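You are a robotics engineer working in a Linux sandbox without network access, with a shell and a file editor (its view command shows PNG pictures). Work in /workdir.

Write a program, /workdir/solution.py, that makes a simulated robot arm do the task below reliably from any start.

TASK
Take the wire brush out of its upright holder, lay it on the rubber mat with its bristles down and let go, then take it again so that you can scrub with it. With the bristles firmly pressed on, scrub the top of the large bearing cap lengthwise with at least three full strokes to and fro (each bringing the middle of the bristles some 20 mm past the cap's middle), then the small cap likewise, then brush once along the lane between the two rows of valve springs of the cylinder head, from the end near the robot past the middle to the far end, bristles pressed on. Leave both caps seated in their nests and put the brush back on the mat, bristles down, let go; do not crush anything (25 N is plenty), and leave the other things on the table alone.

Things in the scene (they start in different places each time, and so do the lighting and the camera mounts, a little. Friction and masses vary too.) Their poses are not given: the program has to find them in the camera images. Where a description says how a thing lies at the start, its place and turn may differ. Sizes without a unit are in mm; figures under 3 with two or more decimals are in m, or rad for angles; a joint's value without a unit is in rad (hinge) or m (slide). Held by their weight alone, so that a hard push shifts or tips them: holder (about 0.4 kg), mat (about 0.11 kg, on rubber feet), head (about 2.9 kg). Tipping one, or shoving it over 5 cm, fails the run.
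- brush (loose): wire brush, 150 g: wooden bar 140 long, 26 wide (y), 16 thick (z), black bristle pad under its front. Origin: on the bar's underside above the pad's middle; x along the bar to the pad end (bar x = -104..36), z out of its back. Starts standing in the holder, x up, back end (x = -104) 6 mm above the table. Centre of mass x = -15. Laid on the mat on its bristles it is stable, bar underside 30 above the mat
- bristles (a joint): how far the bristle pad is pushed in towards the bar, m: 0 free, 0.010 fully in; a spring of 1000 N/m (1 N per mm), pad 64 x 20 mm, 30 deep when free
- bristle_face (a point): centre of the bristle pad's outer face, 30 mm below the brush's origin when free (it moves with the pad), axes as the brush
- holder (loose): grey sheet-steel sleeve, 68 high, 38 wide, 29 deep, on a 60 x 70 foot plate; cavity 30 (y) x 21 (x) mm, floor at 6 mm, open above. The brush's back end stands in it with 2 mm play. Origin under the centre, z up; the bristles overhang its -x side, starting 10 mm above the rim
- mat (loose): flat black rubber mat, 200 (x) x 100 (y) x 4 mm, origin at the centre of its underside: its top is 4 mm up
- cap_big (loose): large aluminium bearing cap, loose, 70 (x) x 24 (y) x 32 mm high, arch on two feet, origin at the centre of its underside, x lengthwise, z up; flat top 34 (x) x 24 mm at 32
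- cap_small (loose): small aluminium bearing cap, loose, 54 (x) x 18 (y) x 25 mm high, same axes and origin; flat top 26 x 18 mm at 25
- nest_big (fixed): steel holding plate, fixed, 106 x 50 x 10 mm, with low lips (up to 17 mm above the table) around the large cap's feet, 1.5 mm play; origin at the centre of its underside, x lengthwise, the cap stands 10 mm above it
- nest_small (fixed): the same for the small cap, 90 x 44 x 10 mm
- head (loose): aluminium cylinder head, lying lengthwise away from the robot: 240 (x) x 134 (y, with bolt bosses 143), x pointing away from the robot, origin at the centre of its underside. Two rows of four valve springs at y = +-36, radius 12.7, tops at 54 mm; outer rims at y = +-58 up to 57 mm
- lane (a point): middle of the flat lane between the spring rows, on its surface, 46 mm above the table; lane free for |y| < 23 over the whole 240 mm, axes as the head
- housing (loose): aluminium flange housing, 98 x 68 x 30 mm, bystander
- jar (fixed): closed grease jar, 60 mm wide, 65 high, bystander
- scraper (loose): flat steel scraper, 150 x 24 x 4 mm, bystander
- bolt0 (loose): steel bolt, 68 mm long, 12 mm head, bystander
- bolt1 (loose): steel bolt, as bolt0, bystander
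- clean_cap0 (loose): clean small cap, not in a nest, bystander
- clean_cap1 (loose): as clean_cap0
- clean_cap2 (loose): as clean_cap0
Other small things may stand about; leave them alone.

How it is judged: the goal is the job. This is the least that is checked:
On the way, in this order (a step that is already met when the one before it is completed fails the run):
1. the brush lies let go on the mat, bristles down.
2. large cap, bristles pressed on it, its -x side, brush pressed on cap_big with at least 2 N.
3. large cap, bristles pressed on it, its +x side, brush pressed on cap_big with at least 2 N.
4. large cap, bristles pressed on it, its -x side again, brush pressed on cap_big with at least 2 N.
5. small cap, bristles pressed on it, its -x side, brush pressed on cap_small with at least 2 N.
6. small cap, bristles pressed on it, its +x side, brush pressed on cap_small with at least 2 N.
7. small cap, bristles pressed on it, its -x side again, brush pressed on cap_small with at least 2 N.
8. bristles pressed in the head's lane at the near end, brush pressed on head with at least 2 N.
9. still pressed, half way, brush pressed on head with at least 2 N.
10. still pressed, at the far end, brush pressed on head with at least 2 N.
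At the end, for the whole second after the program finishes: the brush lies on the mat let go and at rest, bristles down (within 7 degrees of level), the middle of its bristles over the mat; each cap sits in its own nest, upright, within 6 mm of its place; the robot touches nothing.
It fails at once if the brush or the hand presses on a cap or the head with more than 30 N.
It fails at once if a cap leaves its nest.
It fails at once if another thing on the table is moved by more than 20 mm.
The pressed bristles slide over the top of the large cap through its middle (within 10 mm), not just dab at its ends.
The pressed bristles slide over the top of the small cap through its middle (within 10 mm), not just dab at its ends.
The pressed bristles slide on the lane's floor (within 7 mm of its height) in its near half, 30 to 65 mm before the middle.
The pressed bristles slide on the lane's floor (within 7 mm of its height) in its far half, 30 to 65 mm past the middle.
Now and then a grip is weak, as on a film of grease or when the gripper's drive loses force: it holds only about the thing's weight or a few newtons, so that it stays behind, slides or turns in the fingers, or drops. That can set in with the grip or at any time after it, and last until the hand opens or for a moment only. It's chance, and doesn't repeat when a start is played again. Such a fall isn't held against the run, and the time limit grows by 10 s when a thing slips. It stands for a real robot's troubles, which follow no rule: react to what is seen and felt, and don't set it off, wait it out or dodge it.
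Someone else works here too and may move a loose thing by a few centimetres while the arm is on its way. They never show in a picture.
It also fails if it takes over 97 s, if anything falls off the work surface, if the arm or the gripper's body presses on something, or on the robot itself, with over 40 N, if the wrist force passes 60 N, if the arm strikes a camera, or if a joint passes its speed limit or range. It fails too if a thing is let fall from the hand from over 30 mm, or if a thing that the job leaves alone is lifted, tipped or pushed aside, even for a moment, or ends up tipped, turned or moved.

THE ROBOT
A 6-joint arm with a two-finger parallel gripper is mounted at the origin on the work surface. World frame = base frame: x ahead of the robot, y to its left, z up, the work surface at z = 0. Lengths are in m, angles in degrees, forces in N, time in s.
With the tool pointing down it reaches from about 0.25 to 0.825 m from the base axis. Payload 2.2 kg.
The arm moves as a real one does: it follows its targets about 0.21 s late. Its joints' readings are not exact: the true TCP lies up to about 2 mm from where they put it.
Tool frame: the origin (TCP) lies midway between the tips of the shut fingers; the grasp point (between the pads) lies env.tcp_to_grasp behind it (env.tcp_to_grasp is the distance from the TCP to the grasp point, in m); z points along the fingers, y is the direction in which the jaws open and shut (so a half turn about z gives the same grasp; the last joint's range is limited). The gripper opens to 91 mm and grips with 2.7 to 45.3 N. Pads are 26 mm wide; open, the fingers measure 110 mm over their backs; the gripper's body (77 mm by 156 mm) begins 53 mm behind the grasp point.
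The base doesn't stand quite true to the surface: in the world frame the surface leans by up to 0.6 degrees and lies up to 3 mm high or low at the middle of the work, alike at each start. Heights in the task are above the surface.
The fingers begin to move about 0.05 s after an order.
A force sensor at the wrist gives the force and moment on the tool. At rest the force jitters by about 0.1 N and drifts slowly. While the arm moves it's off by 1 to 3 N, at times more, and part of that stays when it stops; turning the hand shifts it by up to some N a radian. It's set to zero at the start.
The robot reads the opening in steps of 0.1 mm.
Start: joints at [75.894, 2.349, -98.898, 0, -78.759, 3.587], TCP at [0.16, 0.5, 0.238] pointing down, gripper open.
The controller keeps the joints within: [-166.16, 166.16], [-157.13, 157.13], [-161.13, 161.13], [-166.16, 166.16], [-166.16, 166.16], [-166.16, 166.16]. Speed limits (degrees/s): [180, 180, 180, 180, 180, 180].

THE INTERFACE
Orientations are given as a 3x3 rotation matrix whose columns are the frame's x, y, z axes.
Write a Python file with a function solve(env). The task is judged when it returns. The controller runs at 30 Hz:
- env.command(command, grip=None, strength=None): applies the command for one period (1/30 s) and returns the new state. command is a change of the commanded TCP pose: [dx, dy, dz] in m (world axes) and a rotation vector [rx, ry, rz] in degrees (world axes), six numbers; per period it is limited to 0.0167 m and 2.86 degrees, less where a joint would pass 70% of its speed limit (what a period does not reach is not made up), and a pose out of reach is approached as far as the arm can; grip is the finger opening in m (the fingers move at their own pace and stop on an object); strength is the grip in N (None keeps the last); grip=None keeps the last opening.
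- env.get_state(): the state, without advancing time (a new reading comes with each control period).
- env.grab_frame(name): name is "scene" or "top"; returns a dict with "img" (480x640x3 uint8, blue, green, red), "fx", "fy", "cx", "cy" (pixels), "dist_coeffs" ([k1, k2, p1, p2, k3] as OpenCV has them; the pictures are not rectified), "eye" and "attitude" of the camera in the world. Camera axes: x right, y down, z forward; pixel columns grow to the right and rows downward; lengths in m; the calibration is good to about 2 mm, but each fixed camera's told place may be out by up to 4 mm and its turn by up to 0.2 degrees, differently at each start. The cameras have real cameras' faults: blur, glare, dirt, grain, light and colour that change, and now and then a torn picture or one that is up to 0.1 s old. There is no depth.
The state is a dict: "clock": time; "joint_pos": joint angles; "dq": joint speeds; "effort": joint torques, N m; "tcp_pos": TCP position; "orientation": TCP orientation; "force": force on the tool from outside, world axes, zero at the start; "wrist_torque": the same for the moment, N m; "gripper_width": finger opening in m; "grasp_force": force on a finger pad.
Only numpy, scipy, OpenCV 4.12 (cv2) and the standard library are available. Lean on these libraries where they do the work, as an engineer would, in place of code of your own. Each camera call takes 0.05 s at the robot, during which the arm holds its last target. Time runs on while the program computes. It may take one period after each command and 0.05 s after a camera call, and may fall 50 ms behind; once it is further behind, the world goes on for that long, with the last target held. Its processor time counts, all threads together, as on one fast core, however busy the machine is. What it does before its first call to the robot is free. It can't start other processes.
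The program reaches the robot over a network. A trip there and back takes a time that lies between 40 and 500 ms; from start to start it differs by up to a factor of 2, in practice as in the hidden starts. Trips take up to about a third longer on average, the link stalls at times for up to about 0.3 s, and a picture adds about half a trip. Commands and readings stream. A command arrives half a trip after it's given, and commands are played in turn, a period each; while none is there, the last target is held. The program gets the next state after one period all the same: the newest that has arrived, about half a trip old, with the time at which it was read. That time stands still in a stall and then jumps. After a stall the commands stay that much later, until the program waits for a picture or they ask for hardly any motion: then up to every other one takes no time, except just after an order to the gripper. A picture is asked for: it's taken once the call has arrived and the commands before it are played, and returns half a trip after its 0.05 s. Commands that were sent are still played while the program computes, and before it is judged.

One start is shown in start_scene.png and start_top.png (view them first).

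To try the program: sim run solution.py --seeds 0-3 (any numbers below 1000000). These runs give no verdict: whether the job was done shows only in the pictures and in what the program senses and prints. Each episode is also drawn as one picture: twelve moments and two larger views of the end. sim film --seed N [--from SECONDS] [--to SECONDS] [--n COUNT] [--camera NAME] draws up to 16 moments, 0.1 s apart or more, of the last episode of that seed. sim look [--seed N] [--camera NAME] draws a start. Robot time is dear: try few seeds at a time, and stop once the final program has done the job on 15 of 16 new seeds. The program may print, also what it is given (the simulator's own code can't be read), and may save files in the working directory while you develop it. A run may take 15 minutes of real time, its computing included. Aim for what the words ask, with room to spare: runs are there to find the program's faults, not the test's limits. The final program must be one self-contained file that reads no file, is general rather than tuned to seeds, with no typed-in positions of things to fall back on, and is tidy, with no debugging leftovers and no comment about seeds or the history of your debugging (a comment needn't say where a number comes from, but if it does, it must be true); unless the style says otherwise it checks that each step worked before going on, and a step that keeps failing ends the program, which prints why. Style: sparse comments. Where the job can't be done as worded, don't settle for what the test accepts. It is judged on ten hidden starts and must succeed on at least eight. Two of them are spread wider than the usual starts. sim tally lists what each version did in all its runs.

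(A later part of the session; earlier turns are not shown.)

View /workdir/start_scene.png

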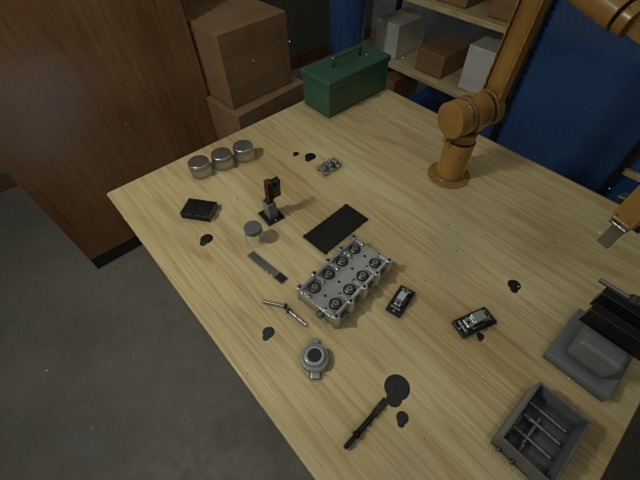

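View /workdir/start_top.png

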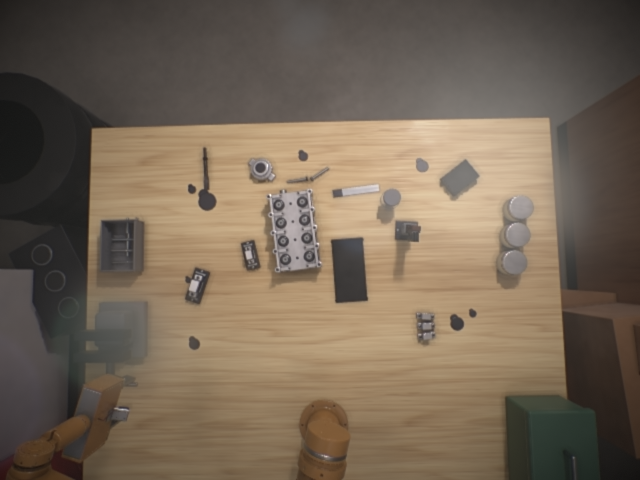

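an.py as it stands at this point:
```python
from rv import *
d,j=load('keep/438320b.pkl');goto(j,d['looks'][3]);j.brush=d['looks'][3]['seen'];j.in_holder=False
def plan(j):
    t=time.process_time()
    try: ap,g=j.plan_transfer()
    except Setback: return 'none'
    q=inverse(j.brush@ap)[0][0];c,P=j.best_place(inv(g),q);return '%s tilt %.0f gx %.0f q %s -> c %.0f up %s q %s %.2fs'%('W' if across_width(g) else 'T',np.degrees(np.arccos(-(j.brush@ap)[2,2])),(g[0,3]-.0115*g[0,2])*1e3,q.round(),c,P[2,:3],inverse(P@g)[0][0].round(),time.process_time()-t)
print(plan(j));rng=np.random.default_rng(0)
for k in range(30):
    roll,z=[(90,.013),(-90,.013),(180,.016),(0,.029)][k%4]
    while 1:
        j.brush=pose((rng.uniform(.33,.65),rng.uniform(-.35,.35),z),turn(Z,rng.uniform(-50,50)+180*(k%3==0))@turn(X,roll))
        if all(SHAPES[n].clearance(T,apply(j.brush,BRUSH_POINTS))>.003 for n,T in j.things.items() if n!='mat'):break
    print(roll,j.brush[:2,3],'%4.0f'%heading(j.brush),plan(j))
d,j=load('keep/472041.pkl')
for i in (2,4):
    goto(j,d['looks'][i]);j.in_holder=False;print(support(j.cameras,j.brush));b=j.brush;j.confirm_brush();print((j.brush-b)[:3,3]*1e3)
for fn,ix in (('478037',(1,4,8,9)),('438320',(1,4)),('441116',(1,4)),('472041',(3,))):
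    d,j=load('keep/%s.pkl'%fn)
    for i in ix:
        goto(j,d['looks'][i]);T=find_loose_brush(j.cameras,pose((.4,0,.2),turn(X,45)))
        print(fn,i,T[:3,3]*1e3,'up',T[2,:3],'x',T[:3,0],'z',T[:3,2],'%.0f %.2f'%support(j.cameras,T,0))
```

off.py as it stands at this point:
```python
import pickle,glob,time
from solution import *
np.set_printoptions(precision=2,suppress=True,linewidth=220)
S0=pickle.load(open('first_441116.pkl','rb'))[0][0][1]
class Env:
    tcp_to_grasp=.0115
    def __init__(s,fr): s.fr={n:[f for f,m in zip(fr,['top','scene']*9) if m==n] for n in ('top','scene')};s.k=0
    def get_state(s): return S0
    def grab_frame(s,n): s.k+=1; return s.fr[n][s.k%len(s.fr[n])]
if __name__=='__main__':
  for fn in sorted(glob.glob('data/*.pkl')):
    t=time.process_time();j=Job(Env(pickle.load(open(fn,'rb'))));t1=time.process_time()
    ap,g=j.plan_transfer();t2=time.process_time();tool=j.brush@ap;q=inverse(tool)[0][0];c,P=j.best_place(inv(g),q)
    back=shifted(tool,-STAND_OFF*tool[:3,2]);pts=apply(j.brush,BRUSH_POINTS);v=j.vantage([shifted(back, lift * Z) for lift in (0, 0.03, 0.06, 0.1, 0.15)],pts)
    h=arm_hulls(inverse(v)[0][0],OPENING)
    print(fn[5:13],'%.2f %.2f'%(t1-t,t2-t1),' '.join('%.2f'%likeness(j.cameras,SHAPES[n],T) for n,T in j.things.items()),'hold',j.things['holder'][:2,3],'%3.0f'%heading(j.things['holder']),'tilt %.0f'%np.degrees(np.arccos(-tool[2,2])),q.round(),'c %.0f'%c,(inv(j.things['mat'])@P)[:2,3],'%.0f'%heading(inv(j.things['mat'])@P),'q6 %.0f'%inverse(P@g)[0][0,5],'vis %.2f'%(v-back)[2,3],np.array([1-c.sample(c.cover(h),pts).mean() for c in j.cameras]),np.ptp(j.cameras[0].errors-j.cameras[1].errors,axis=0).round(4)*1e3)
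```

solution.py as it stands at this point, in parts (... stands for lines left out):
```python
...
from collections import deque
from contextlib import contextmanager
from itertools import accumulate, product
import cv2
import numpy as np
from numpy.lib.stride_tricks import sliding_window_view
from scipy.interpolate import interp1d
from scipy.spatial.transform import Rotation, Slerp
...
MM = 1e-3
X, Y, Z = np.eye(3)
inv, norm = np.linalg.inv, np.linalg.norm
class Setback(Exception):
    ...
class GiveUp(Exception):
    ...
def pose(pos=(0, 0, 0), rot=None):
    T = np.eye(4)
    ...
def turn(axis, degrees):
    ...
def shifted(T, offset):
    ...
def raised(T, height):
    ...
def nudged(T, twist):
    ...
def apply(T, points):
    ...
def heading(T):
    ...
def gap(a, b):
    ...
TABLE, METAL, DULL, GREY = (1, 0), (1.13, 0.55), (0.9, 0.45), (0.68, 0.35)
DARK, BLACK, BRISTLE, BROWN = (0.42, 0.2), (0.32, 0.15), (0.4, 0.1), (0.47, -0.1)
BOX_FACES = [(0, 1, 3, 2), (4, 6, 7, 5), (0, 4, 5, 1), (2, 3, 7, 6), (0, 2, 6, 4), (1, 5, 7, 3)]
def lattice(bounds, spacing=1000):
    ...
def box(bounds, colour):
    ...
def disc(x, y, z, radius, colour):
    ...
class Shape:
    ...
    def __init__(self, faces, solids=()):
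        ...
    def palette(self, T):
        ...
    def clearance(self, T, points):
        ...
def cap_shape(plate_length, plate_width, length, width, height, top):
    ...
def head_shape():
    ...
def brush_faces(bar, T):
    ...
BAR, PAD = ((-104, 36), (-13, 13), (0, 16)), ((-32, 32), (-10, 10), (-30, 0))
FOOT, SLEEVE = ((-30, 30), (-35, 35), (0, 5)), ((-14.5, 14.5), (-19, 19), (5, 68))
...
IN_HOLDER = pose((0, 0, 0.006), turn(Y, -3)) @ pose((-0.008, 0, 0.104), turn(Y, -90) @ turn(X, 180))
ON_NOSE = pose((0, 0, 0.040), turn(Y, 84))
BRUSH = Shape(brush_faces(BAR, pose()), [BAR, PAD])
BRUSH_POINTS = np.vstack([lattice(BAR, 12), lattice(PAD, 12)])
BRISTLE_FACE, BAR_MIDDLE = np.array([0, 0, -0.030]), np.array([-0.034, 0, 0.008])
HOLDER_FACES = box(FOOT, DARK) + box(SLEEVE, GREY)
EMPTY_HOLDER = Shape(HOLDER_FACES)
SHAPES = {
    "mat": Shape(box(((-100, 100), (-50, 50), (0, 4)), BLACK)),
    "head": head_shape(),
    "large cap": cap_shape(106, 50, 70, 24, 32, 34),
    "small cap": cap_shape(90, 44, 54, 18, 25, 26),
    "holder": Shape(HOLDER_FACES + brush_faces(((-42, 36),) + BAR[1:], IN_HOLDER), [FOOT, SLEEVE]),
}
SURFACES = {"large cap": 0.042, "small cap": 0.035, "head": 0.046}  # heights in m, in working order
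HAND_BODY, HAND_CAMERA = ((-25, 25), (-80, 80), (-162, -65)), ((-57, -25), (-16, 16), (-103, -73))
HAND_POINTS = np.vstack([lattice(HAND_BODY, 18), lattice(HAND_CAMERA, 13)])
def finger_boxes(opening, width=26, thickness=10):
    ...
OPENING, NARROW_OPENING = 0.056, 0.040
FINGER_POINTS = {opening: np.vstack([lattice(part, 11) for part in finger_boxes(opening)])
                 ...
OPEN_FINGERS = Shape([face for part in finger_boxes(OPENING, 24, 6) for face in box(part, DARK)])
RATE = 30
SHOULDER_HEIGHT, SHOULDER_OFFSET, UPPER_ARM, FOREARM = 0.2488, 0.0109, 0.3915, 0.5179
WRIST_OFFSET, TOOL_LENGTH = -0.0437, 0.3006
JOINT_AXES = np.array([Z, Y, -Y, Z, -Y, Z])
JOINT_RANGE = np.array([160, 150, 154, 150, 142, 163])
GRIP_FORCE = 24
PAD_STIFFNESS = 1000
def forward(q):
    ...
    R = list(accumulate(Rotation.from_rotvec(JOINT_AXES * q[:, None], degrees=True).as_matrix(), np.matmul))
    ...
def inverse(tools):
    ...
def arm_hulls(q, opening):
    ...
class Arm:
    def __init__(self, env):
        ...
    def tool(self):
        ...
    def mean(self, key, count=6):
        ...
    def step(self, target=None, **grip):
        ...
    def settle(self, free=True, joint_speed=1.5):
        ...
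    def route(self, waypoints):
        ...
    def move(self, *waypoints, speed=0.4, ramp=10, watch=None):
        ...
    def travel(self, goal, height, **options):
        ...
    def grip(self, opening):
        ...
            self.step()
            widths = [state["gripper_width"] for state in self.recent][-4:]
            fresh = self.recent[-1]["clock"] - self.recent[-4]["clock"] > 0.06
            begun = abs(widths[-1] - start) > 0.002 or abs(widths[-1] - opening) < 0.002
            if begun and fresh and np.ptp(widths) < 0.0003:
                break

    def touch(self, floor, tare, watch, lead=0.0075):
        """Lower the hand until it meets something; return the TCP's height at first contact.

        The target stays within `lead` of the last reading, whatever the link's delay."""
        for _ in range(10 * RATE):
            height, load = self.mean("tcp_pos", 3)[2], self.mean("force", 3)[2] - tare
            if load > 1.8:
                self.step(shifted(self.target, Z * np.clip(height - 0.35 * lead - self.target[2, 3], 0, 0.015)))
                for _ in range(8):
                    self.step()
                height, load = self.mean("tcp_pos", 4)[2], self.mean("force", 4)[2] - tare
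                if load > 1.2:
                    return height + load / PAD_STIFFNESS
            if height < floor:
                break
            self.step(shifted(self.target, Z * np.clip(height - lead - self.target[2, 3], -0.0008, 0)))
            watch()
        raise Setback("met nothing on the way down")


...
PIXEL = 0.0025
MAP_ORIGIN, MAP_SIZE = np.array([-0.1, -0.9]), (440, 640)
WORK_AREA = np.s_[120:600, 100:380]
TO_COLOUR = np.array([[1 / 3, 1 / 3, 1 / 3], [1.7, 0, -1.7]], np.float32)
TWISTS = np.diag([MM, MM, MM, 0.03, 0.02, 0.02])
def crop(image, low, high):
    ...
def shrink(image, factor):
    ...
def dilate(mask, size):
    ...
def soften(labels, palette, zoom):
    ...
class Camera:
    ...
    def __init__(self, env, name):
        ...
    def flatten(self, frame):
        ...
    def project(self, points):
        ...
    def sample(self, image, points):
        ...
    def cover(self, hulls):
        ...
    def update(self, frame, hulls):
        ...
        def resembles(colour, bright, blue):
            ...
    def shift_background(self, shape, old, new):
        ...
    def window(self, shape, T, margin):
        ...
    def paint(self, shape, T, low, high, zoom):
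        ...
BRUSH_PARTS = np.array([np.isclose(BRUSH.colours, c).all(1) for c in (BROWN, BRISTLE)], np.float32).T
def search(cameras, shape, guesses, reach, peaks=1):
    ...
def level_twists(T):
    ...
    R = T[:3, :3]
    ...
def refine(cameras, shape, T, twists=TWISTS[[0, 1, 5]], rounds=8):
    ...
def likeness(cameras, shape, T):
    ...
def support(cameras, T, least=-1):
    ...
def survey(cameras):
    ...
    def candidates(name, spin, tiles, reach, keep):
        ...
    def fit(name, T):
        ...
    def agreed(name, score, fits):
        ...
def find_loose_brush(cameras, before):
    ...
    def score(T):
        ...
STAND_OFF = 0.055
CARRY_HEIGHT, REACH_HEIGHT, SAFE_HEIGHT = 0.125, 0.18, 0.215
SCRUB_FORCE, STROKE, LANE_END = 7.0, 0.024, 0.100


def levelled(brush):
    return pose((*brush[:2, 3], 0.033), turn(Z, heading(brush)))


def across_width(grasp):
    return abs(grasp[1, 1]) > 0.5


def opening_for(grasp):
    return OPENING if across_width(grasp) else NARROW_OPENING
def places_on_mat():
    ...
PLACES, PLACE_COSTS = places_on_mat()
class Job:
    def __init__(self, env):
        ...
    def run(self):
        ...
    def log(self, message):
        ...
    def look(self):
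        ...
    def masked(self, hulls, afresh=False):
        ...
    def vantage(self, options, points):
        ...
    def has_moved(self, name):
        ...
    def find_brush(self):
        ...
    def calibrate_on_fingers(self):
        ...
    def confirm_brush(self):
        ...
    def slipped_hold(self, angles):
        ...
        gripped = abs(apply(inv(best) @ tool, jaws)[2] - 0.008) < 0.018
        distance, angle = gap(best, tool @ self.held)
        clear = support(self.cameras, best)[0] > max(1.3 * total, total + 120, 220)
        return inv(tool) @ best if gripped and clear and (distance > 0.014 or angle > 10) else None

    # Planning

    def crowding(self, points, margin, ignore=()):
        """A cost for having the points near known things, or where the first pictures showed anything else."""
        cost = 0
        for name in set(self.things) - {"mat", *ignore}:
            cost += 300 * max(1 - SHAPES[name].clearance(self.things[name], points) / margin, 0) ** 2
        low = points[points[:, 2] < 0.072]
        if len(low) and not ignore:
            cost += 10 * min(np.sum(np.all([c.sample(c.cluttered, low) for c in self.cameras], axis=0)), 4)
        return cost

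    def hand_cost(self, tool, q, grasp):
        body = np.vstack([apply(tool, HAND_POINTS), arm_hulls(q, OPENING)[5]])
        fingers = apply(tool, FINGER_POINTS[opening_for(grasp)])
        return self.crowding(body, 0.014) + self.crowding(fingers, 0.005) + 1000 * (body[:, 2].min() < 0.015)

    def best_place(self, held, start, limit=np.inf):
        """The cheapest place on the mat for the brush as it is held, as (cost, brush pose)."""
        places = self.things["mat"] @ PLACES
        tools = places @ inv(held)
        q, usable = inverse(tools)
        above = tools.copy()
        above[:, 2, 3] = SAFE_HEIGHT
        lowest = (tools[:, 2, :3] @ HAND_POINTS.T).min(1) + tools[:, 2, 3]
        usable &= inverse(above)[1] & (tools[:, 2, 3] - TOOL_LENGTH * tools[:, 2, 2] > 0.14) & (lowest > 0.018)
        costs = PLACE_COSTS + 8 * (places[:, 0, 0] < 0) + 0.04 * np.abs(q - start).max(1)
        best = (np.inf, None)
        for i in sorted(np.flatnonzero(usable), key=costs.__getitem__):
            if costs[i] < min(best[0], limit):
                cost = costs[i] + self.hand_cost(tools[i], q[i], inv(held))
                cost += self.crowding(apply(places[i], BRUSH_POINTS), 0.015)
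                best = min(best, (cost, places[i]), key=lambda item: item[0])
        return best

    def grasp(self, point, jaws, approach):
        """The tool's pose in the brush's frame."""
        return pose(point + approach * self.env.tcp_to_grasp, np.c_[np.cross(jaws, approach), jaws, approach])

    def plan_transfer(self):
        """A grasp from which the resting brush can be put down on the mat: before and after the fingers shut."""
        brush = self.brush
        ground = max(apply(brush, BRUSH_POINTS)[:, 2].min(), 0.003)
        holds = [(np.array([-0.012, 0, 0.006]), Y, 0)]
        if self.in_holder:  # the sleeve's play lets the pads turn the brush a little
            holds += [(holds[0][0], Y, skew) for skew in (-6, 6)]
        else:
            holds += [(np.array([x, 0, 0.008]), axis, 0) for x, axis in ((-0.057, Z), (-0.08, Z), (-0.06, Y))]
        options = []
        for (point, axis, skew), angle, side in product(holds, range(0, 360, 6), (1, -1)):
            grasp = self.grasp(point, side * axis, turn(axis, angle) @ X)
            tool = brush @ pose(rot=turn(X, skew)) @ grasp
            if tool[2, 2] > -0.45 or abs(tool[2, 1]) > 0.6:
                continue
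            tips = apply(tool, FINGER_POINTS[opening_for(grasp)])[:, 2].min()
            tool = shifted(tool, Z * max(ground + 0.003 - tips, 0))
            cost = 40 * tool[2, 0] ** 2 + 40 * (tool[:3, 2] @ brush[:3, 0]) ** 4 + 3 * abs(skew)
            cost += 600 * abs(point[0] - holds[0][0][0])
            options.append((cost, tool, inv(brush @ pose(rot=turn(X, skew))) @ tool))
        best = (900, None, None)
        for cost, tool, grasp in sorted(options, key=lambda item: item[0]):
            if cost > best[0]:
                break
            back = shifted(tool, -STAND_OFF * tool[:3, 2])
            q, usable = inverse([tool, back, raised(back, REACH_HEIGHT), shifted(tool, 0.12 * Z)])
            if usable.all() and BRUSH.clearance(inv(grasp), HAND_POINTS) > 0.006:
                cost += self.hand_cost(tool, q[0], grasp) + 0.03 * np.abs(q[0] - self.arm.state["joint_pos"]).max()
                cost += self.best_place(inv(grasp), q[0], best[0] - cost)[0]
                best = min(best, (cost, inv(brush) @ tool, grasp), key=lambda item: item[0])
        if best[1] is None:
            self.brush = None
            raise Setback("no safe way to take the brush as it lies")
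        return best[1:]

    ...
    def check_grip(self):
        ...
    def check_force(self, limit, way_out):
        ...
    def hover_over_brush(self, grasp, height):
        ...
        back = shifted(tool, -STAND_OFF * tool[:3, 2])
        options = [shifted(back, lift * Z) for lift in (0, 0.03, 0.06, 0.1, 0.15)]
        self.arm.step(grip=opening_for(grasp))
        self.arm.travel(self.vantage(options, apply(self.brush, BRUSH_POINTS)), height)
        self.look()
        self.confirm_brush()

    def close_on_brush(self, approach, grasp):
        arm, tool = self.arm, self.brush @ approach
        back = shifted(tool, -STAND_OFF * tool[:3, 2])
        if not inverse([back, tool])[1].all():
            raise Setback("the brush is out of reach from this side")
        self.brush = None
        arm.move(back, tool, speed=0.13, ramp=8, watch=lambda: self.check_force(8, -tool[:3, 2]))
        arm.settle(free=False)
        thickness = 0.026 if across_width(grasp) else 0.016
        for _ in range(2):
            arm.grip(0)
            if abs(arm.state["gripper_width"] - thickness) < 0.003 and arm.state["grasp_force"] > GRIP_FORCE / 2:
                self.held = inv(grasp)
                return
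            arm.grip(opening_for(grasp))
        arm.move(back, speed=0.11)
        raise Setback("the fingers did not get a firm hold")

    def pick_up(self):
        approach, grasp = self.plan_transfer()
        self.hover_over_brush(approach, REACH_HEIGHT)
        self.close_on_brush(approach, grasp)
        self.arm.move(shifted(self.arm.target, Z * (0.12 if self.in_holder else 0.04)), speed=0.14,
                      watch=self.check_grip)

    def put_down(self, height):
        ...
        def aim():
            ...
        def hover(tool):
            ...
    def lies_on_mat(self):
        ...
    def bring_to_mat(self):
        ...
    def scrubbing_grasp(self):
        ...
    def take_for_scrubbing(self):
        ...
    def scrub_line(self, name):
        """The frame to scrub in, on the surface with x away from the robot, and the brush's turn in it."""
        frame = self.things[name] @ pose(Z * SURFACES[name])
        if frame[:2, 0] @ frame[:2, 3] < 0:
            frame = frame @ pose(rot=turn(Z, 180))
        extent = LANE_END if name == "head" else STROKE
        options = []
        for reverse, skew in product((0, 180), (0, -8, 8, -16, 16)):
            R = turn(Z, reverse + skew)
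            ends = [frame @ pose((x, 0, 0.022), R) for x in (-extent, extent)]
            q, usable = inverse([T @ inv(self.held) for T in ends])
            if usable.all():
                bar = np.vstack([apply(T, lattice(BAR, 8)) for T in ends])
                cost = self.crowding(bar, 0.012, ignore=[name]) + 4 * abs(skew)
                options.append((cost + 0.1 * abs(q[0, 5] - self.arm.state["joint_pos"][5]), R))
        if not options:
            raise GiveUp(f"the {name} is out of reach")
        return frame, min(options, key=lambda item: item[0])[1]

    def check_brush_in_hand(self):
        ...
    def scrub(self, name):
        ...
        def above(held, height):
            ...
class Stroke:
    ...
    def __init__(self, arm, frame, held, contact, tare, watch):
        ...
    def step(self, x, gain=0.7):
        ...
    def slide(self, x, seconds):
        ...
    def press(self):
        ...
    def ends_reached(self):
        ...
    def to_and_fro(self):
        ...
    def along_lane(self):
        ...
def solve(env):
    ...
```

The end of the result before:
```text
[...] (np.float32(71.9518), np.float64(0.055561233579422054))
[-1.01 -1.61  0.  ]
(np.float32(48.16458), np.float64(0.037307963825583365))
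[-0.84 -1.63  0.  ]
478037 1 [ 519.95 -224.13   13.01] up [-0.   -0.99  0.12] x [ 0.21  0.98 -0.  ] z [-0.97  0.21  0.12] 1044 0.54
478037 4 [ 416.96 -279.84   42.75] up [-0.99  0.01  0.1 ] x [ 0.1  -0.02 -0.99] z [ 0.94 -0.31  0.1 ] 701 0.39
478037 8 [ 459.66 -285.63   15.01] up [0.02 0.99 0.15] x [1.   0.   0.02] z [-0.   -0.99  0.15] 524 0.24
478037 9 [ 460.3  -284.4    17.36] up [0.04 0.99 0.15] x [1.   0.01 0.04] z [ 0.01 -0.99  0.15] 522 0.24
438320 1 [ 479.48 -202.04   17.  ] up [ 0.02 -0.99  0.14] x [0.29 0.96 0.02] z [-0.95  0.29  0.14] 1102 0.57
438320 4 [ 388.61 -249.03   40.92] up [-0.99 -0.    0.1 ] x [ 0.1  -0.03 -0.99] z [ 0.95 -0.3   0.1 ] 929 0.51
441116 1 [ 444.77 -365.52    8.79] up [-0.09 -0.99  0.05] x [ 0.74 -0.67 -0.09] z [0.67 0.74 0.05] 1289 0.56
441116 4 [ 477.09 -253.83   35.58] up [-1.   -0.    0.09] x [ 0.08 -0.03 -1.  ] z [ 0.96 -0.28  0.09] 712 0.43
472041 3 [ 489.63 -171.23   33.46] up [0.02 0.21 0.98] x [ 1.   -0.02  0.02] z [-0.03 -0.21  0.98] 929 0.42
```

```bash
cd /workdir; python3 - <<'E'
s=open('solution.py').read()
def rep(a,b,n=1):
    global s
    assert s.count(a)==n,(a,s.count(a)); s=s.replace(a,b)
rep('''            cost = 40 * tool[2, 0] ** 2 + 40 * (tool[:3, 2] @ brush[:3, 0]) ** 4 + 3 * abs(skew)
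            cost += 600 * abs(point[0] - holds[0][0][0])
''','''            cost = tilt_cost(tool) + 3 * abs(skew) + 600 * abs(point[0] - holds[0][0][0])
''')
rep("costs = PLACE_COSTS + 8 *","costs = PLACE_COSTS + tilt_cost(tools) + 8 *")
rep("def across_width(",'''def tilt_cost(tools):
    return 50 * (1 - tools[..., 2, 2] ** 2) ** 2


def across_width(''')
rep('''        return self.crowding(body, 0.014) + self.crowding(fingers, 0.005) + 1000 * (body[:, 2].min() < 0.015)''','''        folded = 2 * max(abs(q[2]) - 140, 0)
        return self.crowding(body, 0.014) + self.crowding(fingers, 0.005) + 1000 * (body[:, 2].min() < 0.015) + folded''')
rep("raised(back, REACH_HEIGHT)","raised(back, self.reach_height())")
rep("self.hover_over_brush(approach, REACH_HEIGHT)","self.hover_over_brush(approach, self.reach_height())")
rep("    def plan_transfer(self):",'''    def reach_height(self):
        return REACH_HEIGHT if self.in_holder else SAFE_HEIGHT

    def plan_transfer(self):''')
open('solution.py','w').write(s)
E
export OMP_NUM_THREADS=1 OPENBLAS_NUM_THREADS=1; python3 an.py | head -16; python3 off.py | cut -c1-19,50-190
mk(){ (cat solution.py dev.py inj.py; echo "DROP=inject($1)") > t2.py; }
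mk "'scrub',1,0.8,'drop'"; sim run t2.py --seeds 7,8 | grep -v "seen\|calib"; mk "'scrub',3,0.9,'drop'"; sim run t2.py --seeds 10 | grep -v "seen\|calib";  mk "'scrub',1,6.0,'drop'"; sim run t2.py --seeds 11 | grep -v "seen\|calib"
```

```text
T tilt 14 gx -57 q [  -5.  -15. -143.    9.  -40.  -29.] -> c 199 up [-0.99  0.    0.1 ] q [ -53.   47.  -83.   45. -116.   27.] 0.28s
90 [0.34 0.22] -139 T tilt 48 gx -57 q [  40.   42.  -86.   -1. -100.   -1.] -> c 165 up [-0.99  0.    0.1 ] q [  -5.   -2. -135.  -55.  -55.  127.] 0.22s
-90 [ 0.6  -0.33]   23 T tilt 42 gx -57 q [ -47.   28. -102.   56.  -49. -108.] -> c 171 up [-0.99  0.    0.1 ] q [-50.  28. -96.  34. -93.  31.] 0.46s
180 [0.39 0.25]    4 W tilt 30 gx -12 q [  50.   -5. -143.  -49.  -28.   87.] -> c 196 up [-0.99  0.    0.1 ] q [ -61.   16. -130.   90.  -61.   37.] 0.42s
0 [0.37 0.12] -165 W tilt 0 gx -12 q [  23.   -2. -129.    0.  -52.    8.] -> c 6 up [0. 0. 1.] q [ -28.    9. -117.    0.  -54.  155.] 0.10s
90 [0.64 0.13]   15 T tilt 24 gx -80 q [  13.   11. -121.    2.  -24.   -4.] -> c 188 up [-0.99  0.    0.1 ] q [   3.   10. -135.  -73.  -73.  -31.] 0.21s
-90 [0.49 0.27]   43 T tilt 24 gx -57 q [  29.    1. -131.   14.  -25.  -26.] -> c 188 up [-0.99  0.    0.1 ] q [ -52.   39.  -88.   41. -107.   28.] 0.31s
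180 [0.44 0.05]  162 W tilt 0 gx -12 q [  10.    8. -121.    0.  -50.   28.] -> c 390 up [ 0.  0. -1.] q [ -29.    7. -122.    0.  -51.  -27.] 0.33s
0 [0.36 0.23]   29 W tilt 0 gx -12 q [  38.    0. -127.   -0.  -52.    9.] -> c 3 up [0. 0. 1.] q [ -28.    9. -117.    0.  -54.  -25.] 0.09s
90 [0.41 0.26]  -44 T tilt 48 gx -57 q [  67.   23. -120.  -48.  -68.  -37.] -> c 167 up [-0.99  0.    0.1 ] q [  -5.   -2. -135.  -55.  -55.  127.] 0.47s
-90 [ 0.46 -0.21]  139 T tilt 18 gx -57 q [ -21.   11. -120.  -12.  -32.   29.] -> c 391 up [ 0. -1.  0.] q [ -32.    3. -127.   15.  -35.  -41.] 0.28s
180 [0.39 0.31]  -13 W tilt 48 gx -12 q [  65.   13. -134.  -72.  -50.  -44.] -> c 172 up [-0.99  0.    0.1 ] q [ -58.    2. -134.   67.  -49. -119.] 0.50s
0 [0.36 0.09]   43 W tilt 0 gx -12 q [  18.   -7. -134.    0.  -53.  -25.] -> c 2 up [0. 0. 1.] q [ -28.    9. -117.    0.  -54.  -25.] 0.13s
90 [0.38 0.33] -141 T tilt 48 gx -57 q [  43.   55.  -64.    3. -109.    4.] -> c 165 up [-0.99  0.    0.1 ] q [  -5.   -2. -135.  -55.  -55.  127.] 0.22s
-90 [0.34 0.16]   11 T tilt 12 gx -57 q [  40.  -22. -149.   -8.  -42.   34.] -> c 200 up [-0.99  0.    0.1 ] q [ -53.   47.  -84.   45. -115.   27.] 0.24s
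180 [0.34 0.15]  -48 W tilt 48 gx -12 q [  62.   10. -138.  -50.  -65.  -34.] -> c 171 up [-0.99  0.    0.1 ] q [ -58.    2. -134.   67.  -49. -119.] 0.48s
g0_44111 1.17 0.38 [ 0.55 -0.35]  26 tilt 45 [-18.  50. -65. -30. -99. 140.] c 20 [-0.01  0.  ] -0 q6 -15 vis 0.10 [1.   0.99] [3.8 5.1]
g1_46408 1.15 0.26 [ 0.61 -0.32]  19 tilt 45 [ -16.   59.  -49.  -25. -109.  145.] c 16 [0.02 0.  ] 0 q6 -11 vis 0.10 [1.   0.99] [2.9 2.4]
g2_45081 1.16 0.16 [ 0.64 -0.33]  -3 tilt 27 [ -21.   56.  -47.   -8. -103.  162.] c 35 [0.02 0.  ] -0 q6 -12 vis 0.00 [0.32 0.77] [3.9 7.4]
g3_45601 1.17 0.16 [ 0.54 -0.34] -36 tilt 33 [ -31.   49.  -59.    3. -104.    5.] c 35 [-0.03  0.  ] -180 q6 -134 vis 0.03 [0.9 1. ] [3.1 1.9]
h_438320 1.18 0.20 [ 0.57 -0.23]  -3 tilt 45 [ -15.   54.  -57.   -9. -113.  -12.] c 22 [0.02 0.  ] 10 q6 161 vis 0.00 [0.55 0.91] [0.5 2.8]
h_446421 1.11 0.18 [ 0.57 -0.33] -10 tilt 45 [ -23.   61.  -45.  -11. -118.  -15.] c 27 [-0.02 -0.  ] -170 q6 -89 vis 0.00 [0.38 0.98] [2.4 2.4]
h_448186 1.22 0.18 [ 0.42 -0.41] -45 tilt 45 [ -42.   51.  -61.    2. -113.    3.] c 16 [0.02 0.  ] 0 q6 162 vis 0.03 [0.94 1.  ] [3.6 3. ]
h_449199 1.16 0.28 [ 0.56 -0.32]  30 tilt 45 [-15.  48. -68. -30. -98. 140.] c 16 [0.03 0.  ] 0 q6 -4 vis 0.10 [0.98 0.98] [4.5 4.5]
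h_452460 1.16 0.11 [ 0.59 -0.37] -29 tilt 27 [ -29.   55.  -48.   -0. -104.   -1.] c 45 [0.02 0.01] 20 q6 160 vis 0.10 [0.43 1.  ] [3. 5.]
h_460202 1.18 0.22 [ 0.53 -0.27] -13 tilt 45 [ -21.   51.  -61.   -6. -112.   -8.] c 32 [0.02 0.01] 30 q6 159 vis 0.00 [0.   0.97] [3.  3.4]
h_460679 1.14 0.23 [ 0.5  -0.38] -14 tilt 57 [ -29.   65.  -44.  -15. -126.  163.] c 10 [0.03 0.  ] -0 q6 -7 vis 0.00 [0.72 1.  ] [2.8 2.4]
h_471505 1.14 0.29 [ 0.51 -0.27]  33 tilt 45 [-11.  38. -84. -30. -93. 143.] c 16 [0.02 0.  ] 0 q6 1 vis 0.10 [0.79 0.97] [2.3 3.7]
h_471906 1.19 0.18 [ 0.48 -0.37] -25 tilt 45 [ -32.   53.  -58.   -5. -114.   -7.] c 22 [-0.03  0.  ] -180 q6 -98 vis 0.15 [0.18 1.  ] [3.2 2.8]
h_472041 1.20 0.43 [ 0.52 -0.3 ]  29 tilt 45 [-14.  41. -78. -29. -95. 143.] c 20 [-0.02  0.  ] 0 q6 -9 vis 0.10 [0.86 1.  ] [2.8 2.7]
h_472423 1.39 0.30 [ 0.44 -0.31]  20 tilt 45 [-19.  36. -87. -27. -94. 148.] c 16 [0.03 0.  ] 0 q6 -4 vis 0.10 [0.83 0.98] [1.1 3.1]
h_472649 1.24 0.12 [ 0.61 -0.38] -41 tilt 27 [ -31.   58.  -43.    5. -106.   10.] c 53 [ 0.02 -0.  ] 30 q6 163 vis 0.00 [1. 1.] [2.6 2.8]
h_474423 1.25 0.21 [ 0.63 -0.32]  -3 tilt 33 [ -21.   60.  -43.  -10. -109.  161.] c 28 [0.03 0.  ] -0 q6 -8 vis 0.00 [0.78 0.88] [2.1 4. ]
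h_476789 1.18 0.14 [ 0.59 -0.38] -19 tilt 33 [ -28.   60.  -43.   -6. -110.  -10.] c 43 [0.02 0.01] 30 q6 163 vis 0.00 [0.   0.97] [2.6 3. ]
h_478037 1.18 0.28 [ 0.59 -0.24]  26 tilt 45 [  -9.   51.  -63.  -24. -104.  -32.] c 18 [0.02 0.  ] 0 q6 160 vis 0.15 [1. 1.] [4.1 3.5]
h_479181 1.18 0.22 [ 0.58 -0.33]  -3 tilt 45 [ -21.   62.  -43.  -14. -117.  160.] c 17 [0.03 0.  ] -0 q6 -16 vis 0.00 [0.8  0.93] [3.7 3.3]
seed 7: ran (53.56 s, 2.99 s of it while the program computed)
  peaks (forces smoothed over 0.04 s; joint_speed as a share of its limit): {'wrist_N': 10.06, 'joint_speed': 0.49}
  printed:
      5.7 s     confirm [ 0.  -1.5 -0. ] sup -515 -0.35
     12.5 s     hold sup 521 0.44
     14.8 s     touch 30.9 mm over floor, tare -1.3 load 4.7
     19.6 s     confirm [-1.   0.7  0. ] sup 560 0.41
     19.6 s  brush on the mat
     23.6 s  ## inject drop
     24.5 s  large cap: the brush slipped out of the fingers
     26.8 s     found [419.3 -20.8  13.5] up [ 0.04 -1.   -0.02] sup 1263 0.70
     29.9 s     confirm [-0.2 -0.  -0.1] sup 1157 0.69
     35.6 s     hold sup 581 0.41
     37.6 s     touch 49.9 mm over floor, tare -1.6 load 11.2
     41.7 s     confirm [0.3 3.5 1.1] sup 422 0.28
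     47.3 s     hold sup 459 0.56
     49.2 s     touch 39.2 mm over floor, tare -1.3 load 4.5
     52.2 s     confirm [6.1 1.6 0. ] sup 715 0.45
     52.2 s  brush on the mat
    stopped ## recovered
    /workdir/rec/438320.pkl
seed 8: stopped at 32.56 s: the force at the wrist passed 60 N (32.56 s, 2.88 s of it while the program computed)
  peaks (forces smoothed over 0.04 s; joint_speed as a share of its limit): {'wrist_N': 60.06, 'joint_speed': 0.43}; upsets: ['mat was moved 16 mm at 7.7 s']
  printed:
      6.4 s     confirm [0. 0. 0.] sup -972 -0.51
     13.9 s  the mat has moved by 13 mm
     13.9 s     hold sup -47 -0.06
     16.2 s     touch 38.7 mm over floor, tare -0.9 load 4.2
     19.4 s     confirm [-1.4 -1.5  0. ] sup -217 -0.16
     19.4 s  brush on the mat
     23.6 s  ## inject drop
     25.4 s  large cap: the brush slipped out of the fingers
     28.2 s     found [534.8  -1.6  61.2] up [ 0.05 -0.95 -0.32] sup 831 0.39
     31.4 s     confirm [-0.3  0.  -0.1] sup 734 0.38
seed 7 drawn, picture: /workdir/pics/film_41_7.png
seed 8 drawn, picture: /workdir/pics/film_41_8.png
2 run
seed 10: ran (71.98 s, 2.81 s of it while the program computed)
  peaks (forces smoothed over 0.04 s; joint_speed as a share of its limit): {'wrist_N': 12.26, 'joint_speed': 0.53}
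  printed:
      5.4 s     confirm [ 0.   2.8 -0. ] sup -506 -0.38
     11.9 s     hold sup 239 0.45
     13.9 s     touch 35.1 mm over floor, tare -1.5 load 4.4
     18.7 s     confirm [-0.7 -0.6  0. ] sup 306 0.38
     18.7 s  brush on the mat
     23.1 s     hold sup 233 0.30
     24.8 s     touch 14.3 mm over floor, tare -1.5 load 4.7
                x [-26.8  27.4] y [-1.4  1.7] load 4.0 6.9 10.0 sink -0.2
     32.2 s  large cap brushed
     34.2 s     hold sup 257 0.40
     36.0 s     touch 11.5 mm over floor, tare -1.4 load 4.8
                x [-25.7  22.6] y [-2.   2.6] load 4.9 7.2 9.1 sink -0.0
     41.5 s  small cap brushed
     42.3 s  ## inject drop
     43.6 s  head: the brush slipped out of the fingers
     45.5 s     found [390.8 105.3  56.8] up [-0.01  1.    0.03] sup 992 0.48
     48.7 s     confirm [0.9 0.  0.1] sup 892 0.46
     54.0 s     hold sup -67 -0.34
     56.7 s     touch 45.5 mm over floor, tare -1.4 load 13.6
     60.8 s     confirm [0.1 3.8 0.2] sup 437 0.37
     65.9 s     hold sup 211 0.32
     67.9 s     touch 36.3 mm over floor, tare -1.4 load 4.6
     70.6 s     confirm [1.5 0.1 0. ] sup 483 0.42
     70.6 s  brush on the mat
    stopped ## recovered
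    /workdir/rec/476789.pkl
seed 10 drawn, picture: /workdir/pics/film_42_10.png
1 run
seed 11: ran (46.01 s, 2.16 s of it while the program computed)
  peaks (forces smoothed over 0.04 s; joint_speed as a share of its limit): {'wrist_N': 6.12, 'joint_speed': 0.49}
  printed:
      5.7 s     confirm [-0.   0.3  0. ] sup -898 -0.45
     12.5 s     hold sup -67 -0.06
     15.0 s     touch 31.4 mm over floor, tare -1.6 load 4.8
     19.9 s     confirm [-0.4 -0.4  0. ] sup 184 0.11
     19.9 s  brush on the mat
     26.2 s     hold sup 61 0.10
     28.1 s     touch 14.5 mm over floor, tare -1.3 load 5.0
     29.7 s  ## inject drop
                x [-24.7  20.9] y [-2.5  3.2] load 1.3 5.3 7.4 sink -5.7
     30.7 s  large cap: the brush gives way in the fingers
     34.1 s     hold sup 281 0.51
     36.8 s     touch 26.7 mm over floor, tare -1.4 load 5.1
     39.7 s  the brush is not where it was
     41.6 s     found [ 469.5 -284.6   33. ] up [0. 0. 1.] sup 356 0.16
     44.6 s     confirm [-0.   0.1  0. ] sup 328 0.21
     44.6 s  brush on the mat
    stopped ## recovered
    /workdir/rec/448186.pkl
seed 11 drawn, picture: /workdir/pics/film_43_11.png
1 run
```

```bash
cd /workdir; python3 - <<'E'
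s=open('solution.py').read()
def rep(a,b,n=1):
    global s
    assert s.count(a)==n,(a,s.count(a)); s=s.replace(a,b)
def between(a,b,new):
    global s
    i=s.index(a);j=s.index(b,i);s=s[:i]+new+s[j:]
between("    def plan_transfer","        best = (900",'''    def grasp_options(self):
        """Ways to take the resting brush, as (cost, tool pose, tool in the brush's frame once the fingers are shut)."""
        brush = self.brush
        ground = max(apply(brush, BRUSH_POINTS)[:, 2].min(), 0.003)
        holds = [(-0.012, 0.006, Y)]
        if self.in_holder:
            skews = [0, -6, 6]  # the sleeve's play lets the pads turn the brush a little
        else:
            holds += [(-0.06, 0.008, Y), (-0.057, 0.008, Z), (-0.08, 0.008, Z)]
            roll = (np.degrees(np.arctan2(brush[2, 1], brush[2, 2])) + 45) % 90 - 45
            skews = [0, -roll] if abs(roll) > 6 and abs(brush[2, 0]) < 0.8 else [0]
        for (x, z, axis), skew in product(holds, skews):
            squared = brush @ pose(BAR_MIDDLE, turn(X, skew)) @ pose(-BAR_MIDDLE)
            if abs(squared[2, :3] @ axis) > 0.6:
                continue
            for angle, side in product(range(0, 360, 6), (1, -1)):
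                grasp = self.grasp(np.array([x, 0, z]), side * axis, turn(axis, angle) @ X)
                tool = squared @ grasp
                if tool[2, 2] > -0.45:
                    continue
                fingers = apply(tool, FINGER_POINTS[opening_for(grasp)])
                lift = max(ground + 0.003 - fingers[:, 2].min(), 0)
                while not self.in_holder and lift < 0.014 and self.crowding(fingers + lift * Z, 0.004, False) > 0:
                    lift += 0.002
                tool = shifted(tool, lift * Z)
                cost = tilt_cost(tool) + 3 * min(abs(skew), 6) + 600 * abs(x - holds[0][0]) + 2000 * lift
                yield cost, tool, inv(squared) @ tool

    def plan_transfer(self):
        """A grasp from which the resting brush can be put down on the mat: before and after the fingers shut."""
''')
rep("for cost, tool, grasp in sorted(options,","for cost, tool, grasp in sorted(self.grasp_options(),")
rep("(cost, inv(brush) @ tool, grasp)","(cost, inv(self.brush) @ tool, grasp)")
rep("def crowding(self, points, margin, ignore=()):","def crowding(self, points, margin, clutter=True, ignore=None):")
rep('{"mat", *ignore}','{"mat", ignore}')
rep("if len(low) and not ignore:","if clutter and len(low):")
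rep("ignore=[name])","clutter=False, ignore=name)")
rep("0.004, False) > 0","0.004, clutter=False)")
rep("self.crowding(fingers, 0.005)","self.crowding(fingers, 0.004)")
rep('''    def touch(self''','''    def creep(self, goal, lead=0.0045):
        """Close in on the goal along the fingers, stopping at a touch; return the distance left."""
        axis, tare = goal[:3, 2], self.mean("force")
        for _ in range(3 * RATE):
            left = (goal[:3, 3] - self.state["tcp_pos"]) @ axis
            if norm(self.mean("force", 3) - tare) > 4:
                self.step(shifted(goal, -axis * (left + 0.001)))
                break
            if left < 0.002:
                break
            ahead = (goal[:3, 3] - self.target[:3, 3]) @ axis
            self.step(shifted(self.target, axis * np.clip(ahead - max(left - lead, 0), 0, 0.001)))
        return left

    def touch(self''')
between("    def close_on_brush","        thickness =",'''    def close_on_brush(self, approach, grasp, gently=False):
        arm, tool = self.arm, self.brush @ approach
        back, near = (shifted(tool, -distance * tool[:3, 2]) for distance in (STAND_OFF, 0.016))
        self.brush = None
        if not inverse([back, tool])[1].all():
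            raise Setback("the brush is out of reach from this side")
        arm.move(back, near if gently else tool, speed=0.13, ramp=8, watch=lambda: self.check_force(8, -tool[:3, 2]))
        arm.settle(free=False, joint_speed=2.5 if gently else 1.5)
        short = arm.creep(tool) if gently else 0
        if short > 0.009:
            arm.move(back, speed=0.13)
            raise Setback("something is in the fingers' way")
''')
rep("self.held = inv(grasp)\n","self.held = pose(short * Z) @ inv(grasp)\n")
rep("self.close_on_brush(approach, grasp)","self.close_on_brush(approach, grasp, gently=not self.in_holder and self.brush[2, 0] > -0.9)")
rep("arm.move(back, speed=0.11)","arm.move(back, speed=0.13)")
open('solution.py','w').write(s)
E
export OMP_NUM_THREADS=1 OPENBLAS_NUM_THREADS=1; python3 an.py | head -12
mk(){ (cat solution.py dev.py inj.py; echo "DROP=inject($1)") > t2.py; }
mk "'scrub',1,0.8,'drop'"; sim run t2.py --seeds 8,12 | grep -v "seen\|calib"; mk "'put_down',1,0.1,'weak'"; sim run t2.py --seeds 13 | grep -v "seen\|calib";  mk "'put_down',1,0.3,'drop'"; sim run t2.py --seeds 14 | grep -v "seen\|calib"
```

```text
T tilt 14 gx -57 q [  -5.  -15. -143.    9.  -40.  -29.] -> c 199 up [-0.99  0.    0.1 ] q [ -53.   47.  -83.   45. -116.   27.] 0.29s
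90 [0.34 0.22] -139 T tilt 42 gx -57 q [ 40.  38. -90.  -1. -94.  -1.] -> c 171 up [-0.99  0.    0.1 ] q [  -2.    1. -135.  -61.  -58.  135.] 0.22s
-90 [ 0.6  -0.33]   23 T tilt 42 gx -57 q [ -47.   28. -102.   56.  -49. -108.] -> c 171 up [-0.99  0.    0.1 ] q [-50.  28. -96.  34. -93.  31.] 0.46s
180 [0.39 0.25]    4 W tilt 30 gx -12 q [  50.   -5. -143.  -49.  -28.   87.] -> c 196 up [-0.99  0.    0.1 ] q [ -61.   16. -130.   90.  -61.   37.] 0.40s
0 [0.37 0.12] -165 W tilt 0 gx -12 q [  23.   -2. -129.    0.  -52.    8.] -> c 6 up [0. 0. 1.] q [ -28.    9. -117.    0.  -54.  155.] 0.10s
90 [0.64 0.13]   15 T tilt 24 gx -80 q [  13.   11. -121.    2.  -24.   -4.] -> c 188 up [-0.99  0.    0.1 ] q [   3.   10. -135.  -73.  -73.  -31.] 0.20s
-90 [0.49 0.27]   43 T tilt 24 gx -57 q [  29.    1. -131.   14.  -25.  -26.] -> c 188 up [-0.99  0.    0.1 ] q [ -52.   39.  -88.   41. -107.   28.] 0.32s
180 [0.44 0.05]  162 W tilt 0 gx -12 q [  10.    8. -121.    0.  -50.   28.] -> c 390 up [ 0.  0. -1.] q [ -29.    7. -122.    0.  -51.  -27.] 0.39s
0 [0.36 0.23]   29 W tilt 0 gx -12 q [  38.    0. -127.   -0.  -52.    9.] -> c 3 up [0. 0. 1.] q [ -28.    9. -117.    0.  -54.  -25.] 0.09s
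90 [0.41 0.26]  -44 T tilt 48 gx -57 q [  67.   23. -120.  -48.  -68.  -37.] -> c 167 up [-0.99  0.    0.1 ] q [  -5.   -2. -135.  -55.  -55.  127.] 0.51s
-90 [ 0.46 -0.21]  139 T tilt 6 gx -80 q [-25.  27. -96.   2. -62.  15.] -> c 206 up [-0.99  0.    0.1 ] q [ -54.   48.  -82.   48. -121. -151.] 0.27s
180 [0.39 0.31]  -13 W tilt 48 gx -12 q [  65.   13. -134.  -72.  -50.  -44.] -> c 172 up [-0.99  0.    0.1 ] q [ -58.    2. -134.   67.  -49. -119.] 0.55s
seed 8: ran (74.93 s, 7.36 s of it while the program computed)
  peaks (forces smoothed over 0.04 s; joint_speed as a share of its limit): {'wrist_N': 9.09, 'joint_speed': 0.54}; upsets: ['mat was moved 16 mm at 7.7 s']
  printed:
      6.4 s     confirm [0. 0. 0.] sup -972 -0.51
     13.9 s  the mat has moved by 13 mm
     13.9 s     hold sup -31 -0.04
     16.3 s     touch 37.7 mm over floor, tare -0.9 load 4.6
     19.4 s  the brush is not where it was
     21.4 s     found [ 450.6 -183.6   34.8] up [0.04 0.14 0.99] sup 274 0.12
     24.4 s     confirm [0. 0. 0.] sup -185 -0.14
     24.4 s  brush on the mat
     27.6 s  ## inject drop
     29.4 s  large cap: the brush slipped out of the fingers
     32.1 s     found [553.3  -5.2  53.5] up [-0.07 -0.96 -0.26] sup 904 0.41
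     35.6 s     confirm [-0.4  0.   0. ] sup 726 0.40
     42.6 s     hold sup 210 0.13
     45.8 s     touch 39.8 mm over floor, tare -1.1 load 10.2
     50.3 s  the brush is not where it was
     52.8 s     found [ 461.6 -190.4   39.5] up [-0.99 -0.    0.11] sup 525 0.32
     56.4 s     confirm [-0.  -0.2 -0. ] sup 407 0.29
     63.3 s     hold sup 159 0.19
     65.5 s     touch 40.7 mm over floor, tare -1.6 load 8.5
     68.5 s  the brush is not where it was
     70.7 s     found [ 489.6 -171.8   38.9] up [0.08 0.13 0.99] sup 480 0.23
     73.5 s     confirm [-0.  0.  0.] sup 32 0.04
     73.5 s  brush on the mat
    stopped ## recovered
    /workdir/rec/472041.pkl
seed 12: ran (69.21 s, 5.3 s of it while the program computed)
  peaks (forces smoothed over 0.04 s; joint_speed as a share of its limit): {'wrist_N': 8.81, 'joint_speed': 0.5}
  printed:
      7.0 s     confirm [ 0.   1.3 -0. ] sup -981 -0.51
     14.3 s     hold sup 230 0.22
     16.5 s     touch 33.8 mm over floor, tare -1.1 load 4.6
     19.5 s  the brush is not where it was
     21.7 s     found [ 528.6 -119.8   33. ] up [0. 0. 1.] sup 58 0.03
     24.7 s     confirm [0. 0. 0.] sup -306 -0.29
     24.7 s  brush on the mat
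     27.9 s  ## inject drop
     28.8 s  large cap: the brush slipped out of the fingers
     31.2 s     found [396.1 -35.8  10.3] up [-0.    1.   -0.01] sup 548 0.27
     36.0 s     confirm [-0.1 -0.  -0. ] sup 584 0.28
     44.6 s     hold sup -58 -0.09
     47.4 s     touch 42.3 mm over floor, tare -1.1 load 7.4
     52.2 s     confirm [0.  3.  0.2] sup -8 -0.01
     57.5 s     hold sup 36 0.05
     59.6 s     touch 37.5 mm over floor, tare -1.1 load 4.9
     62.6 s  the brush is not where it was
     64.9 s     found [ 537.4 -112.3   33. ] up [0. 0. 1.] sup 123 0.06
     67.8 s     confirm [0. 0. 0.] sup -263 -0.22
     67.8 s  brush on the mat
    stopped ## recovered
    /workdir/rec/460679.pkl
seed 8 drawn, picture: /workdir/pics/film_45_8.png
seed 12 drawn, picture: /workdir/pics/film_45_12.png
2 run
seed 13: ran (19.59 s, 1.04 s of it while the program computed)
  peaks (forces smoothed over 0.04 s; joint_speed as a share of its limit): {'wrist_N': 3.57, 'joint_speed': 0.51}; upsets: ['mat was moved 32 mm at 3.6 s']
  printed:
      5.8 s     confirm [ 0.  -0.7 -0. ] sup -620 -0.38
      8.8 s  ## inject weak
     12.5 s  the mat has moved by 40 mm
     12.5 s     hold sup 547 0.48
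     15.0 s     touch 33.7 mm over floor, tare -1.8 load 4.2
     18.1 s     confirm [0.9 0.  0. ] sup 648 0.55
     18.1 s  brush on the mat
    stopped ## recovered
    /workdir/rec/474423.pkl
seed 13 drawn, picture: /workdir/pics/film_46_13.png
1 run
seed 14: ran (46.57 s, 4.23 s of it while the program computed)
  peaks (forces smoothed over 0.04 s; joint_speed as a share of its limit): {'wrist_N': 12.87, 'joint_speed': 0.56}
  printed:
      6.0 s     confirm [-0.   1.3  0. ] sup -838 -0.50
     10.0 s  ## inject drop
     10.8 s  the brush slipped out of the fingers
     12.9 s     found [ 389.1 -316.5   10.1] up [-0.05  0.97  0.24] sup 1026 0.49
     18.3 s     confirm [ 0.6  0.  -0.1] sup 751 0.63
     26.3 s     hold sup -40 -0.09
     29.5 s     touch 43.2 mm over floor, tare -1.6 load 14.1
     34.8 s     confirm [-0.3  2.9 -1.1] sup 319 0.30
     40.2 s     hold sup 105 0.16
     42.3 s     touch 35.1 mm over floor, tare -1.6 load 4.5
     45.1 s     confirm [-1.9  0.3  0. ] sup 534 0.48
     45.1 s  brush on the mat
    stopped ## recovered
    /workdir/rec/471505.pkl
seed 14 drawn, picture: /workdir/pics/film_47_14.png
1 run
```

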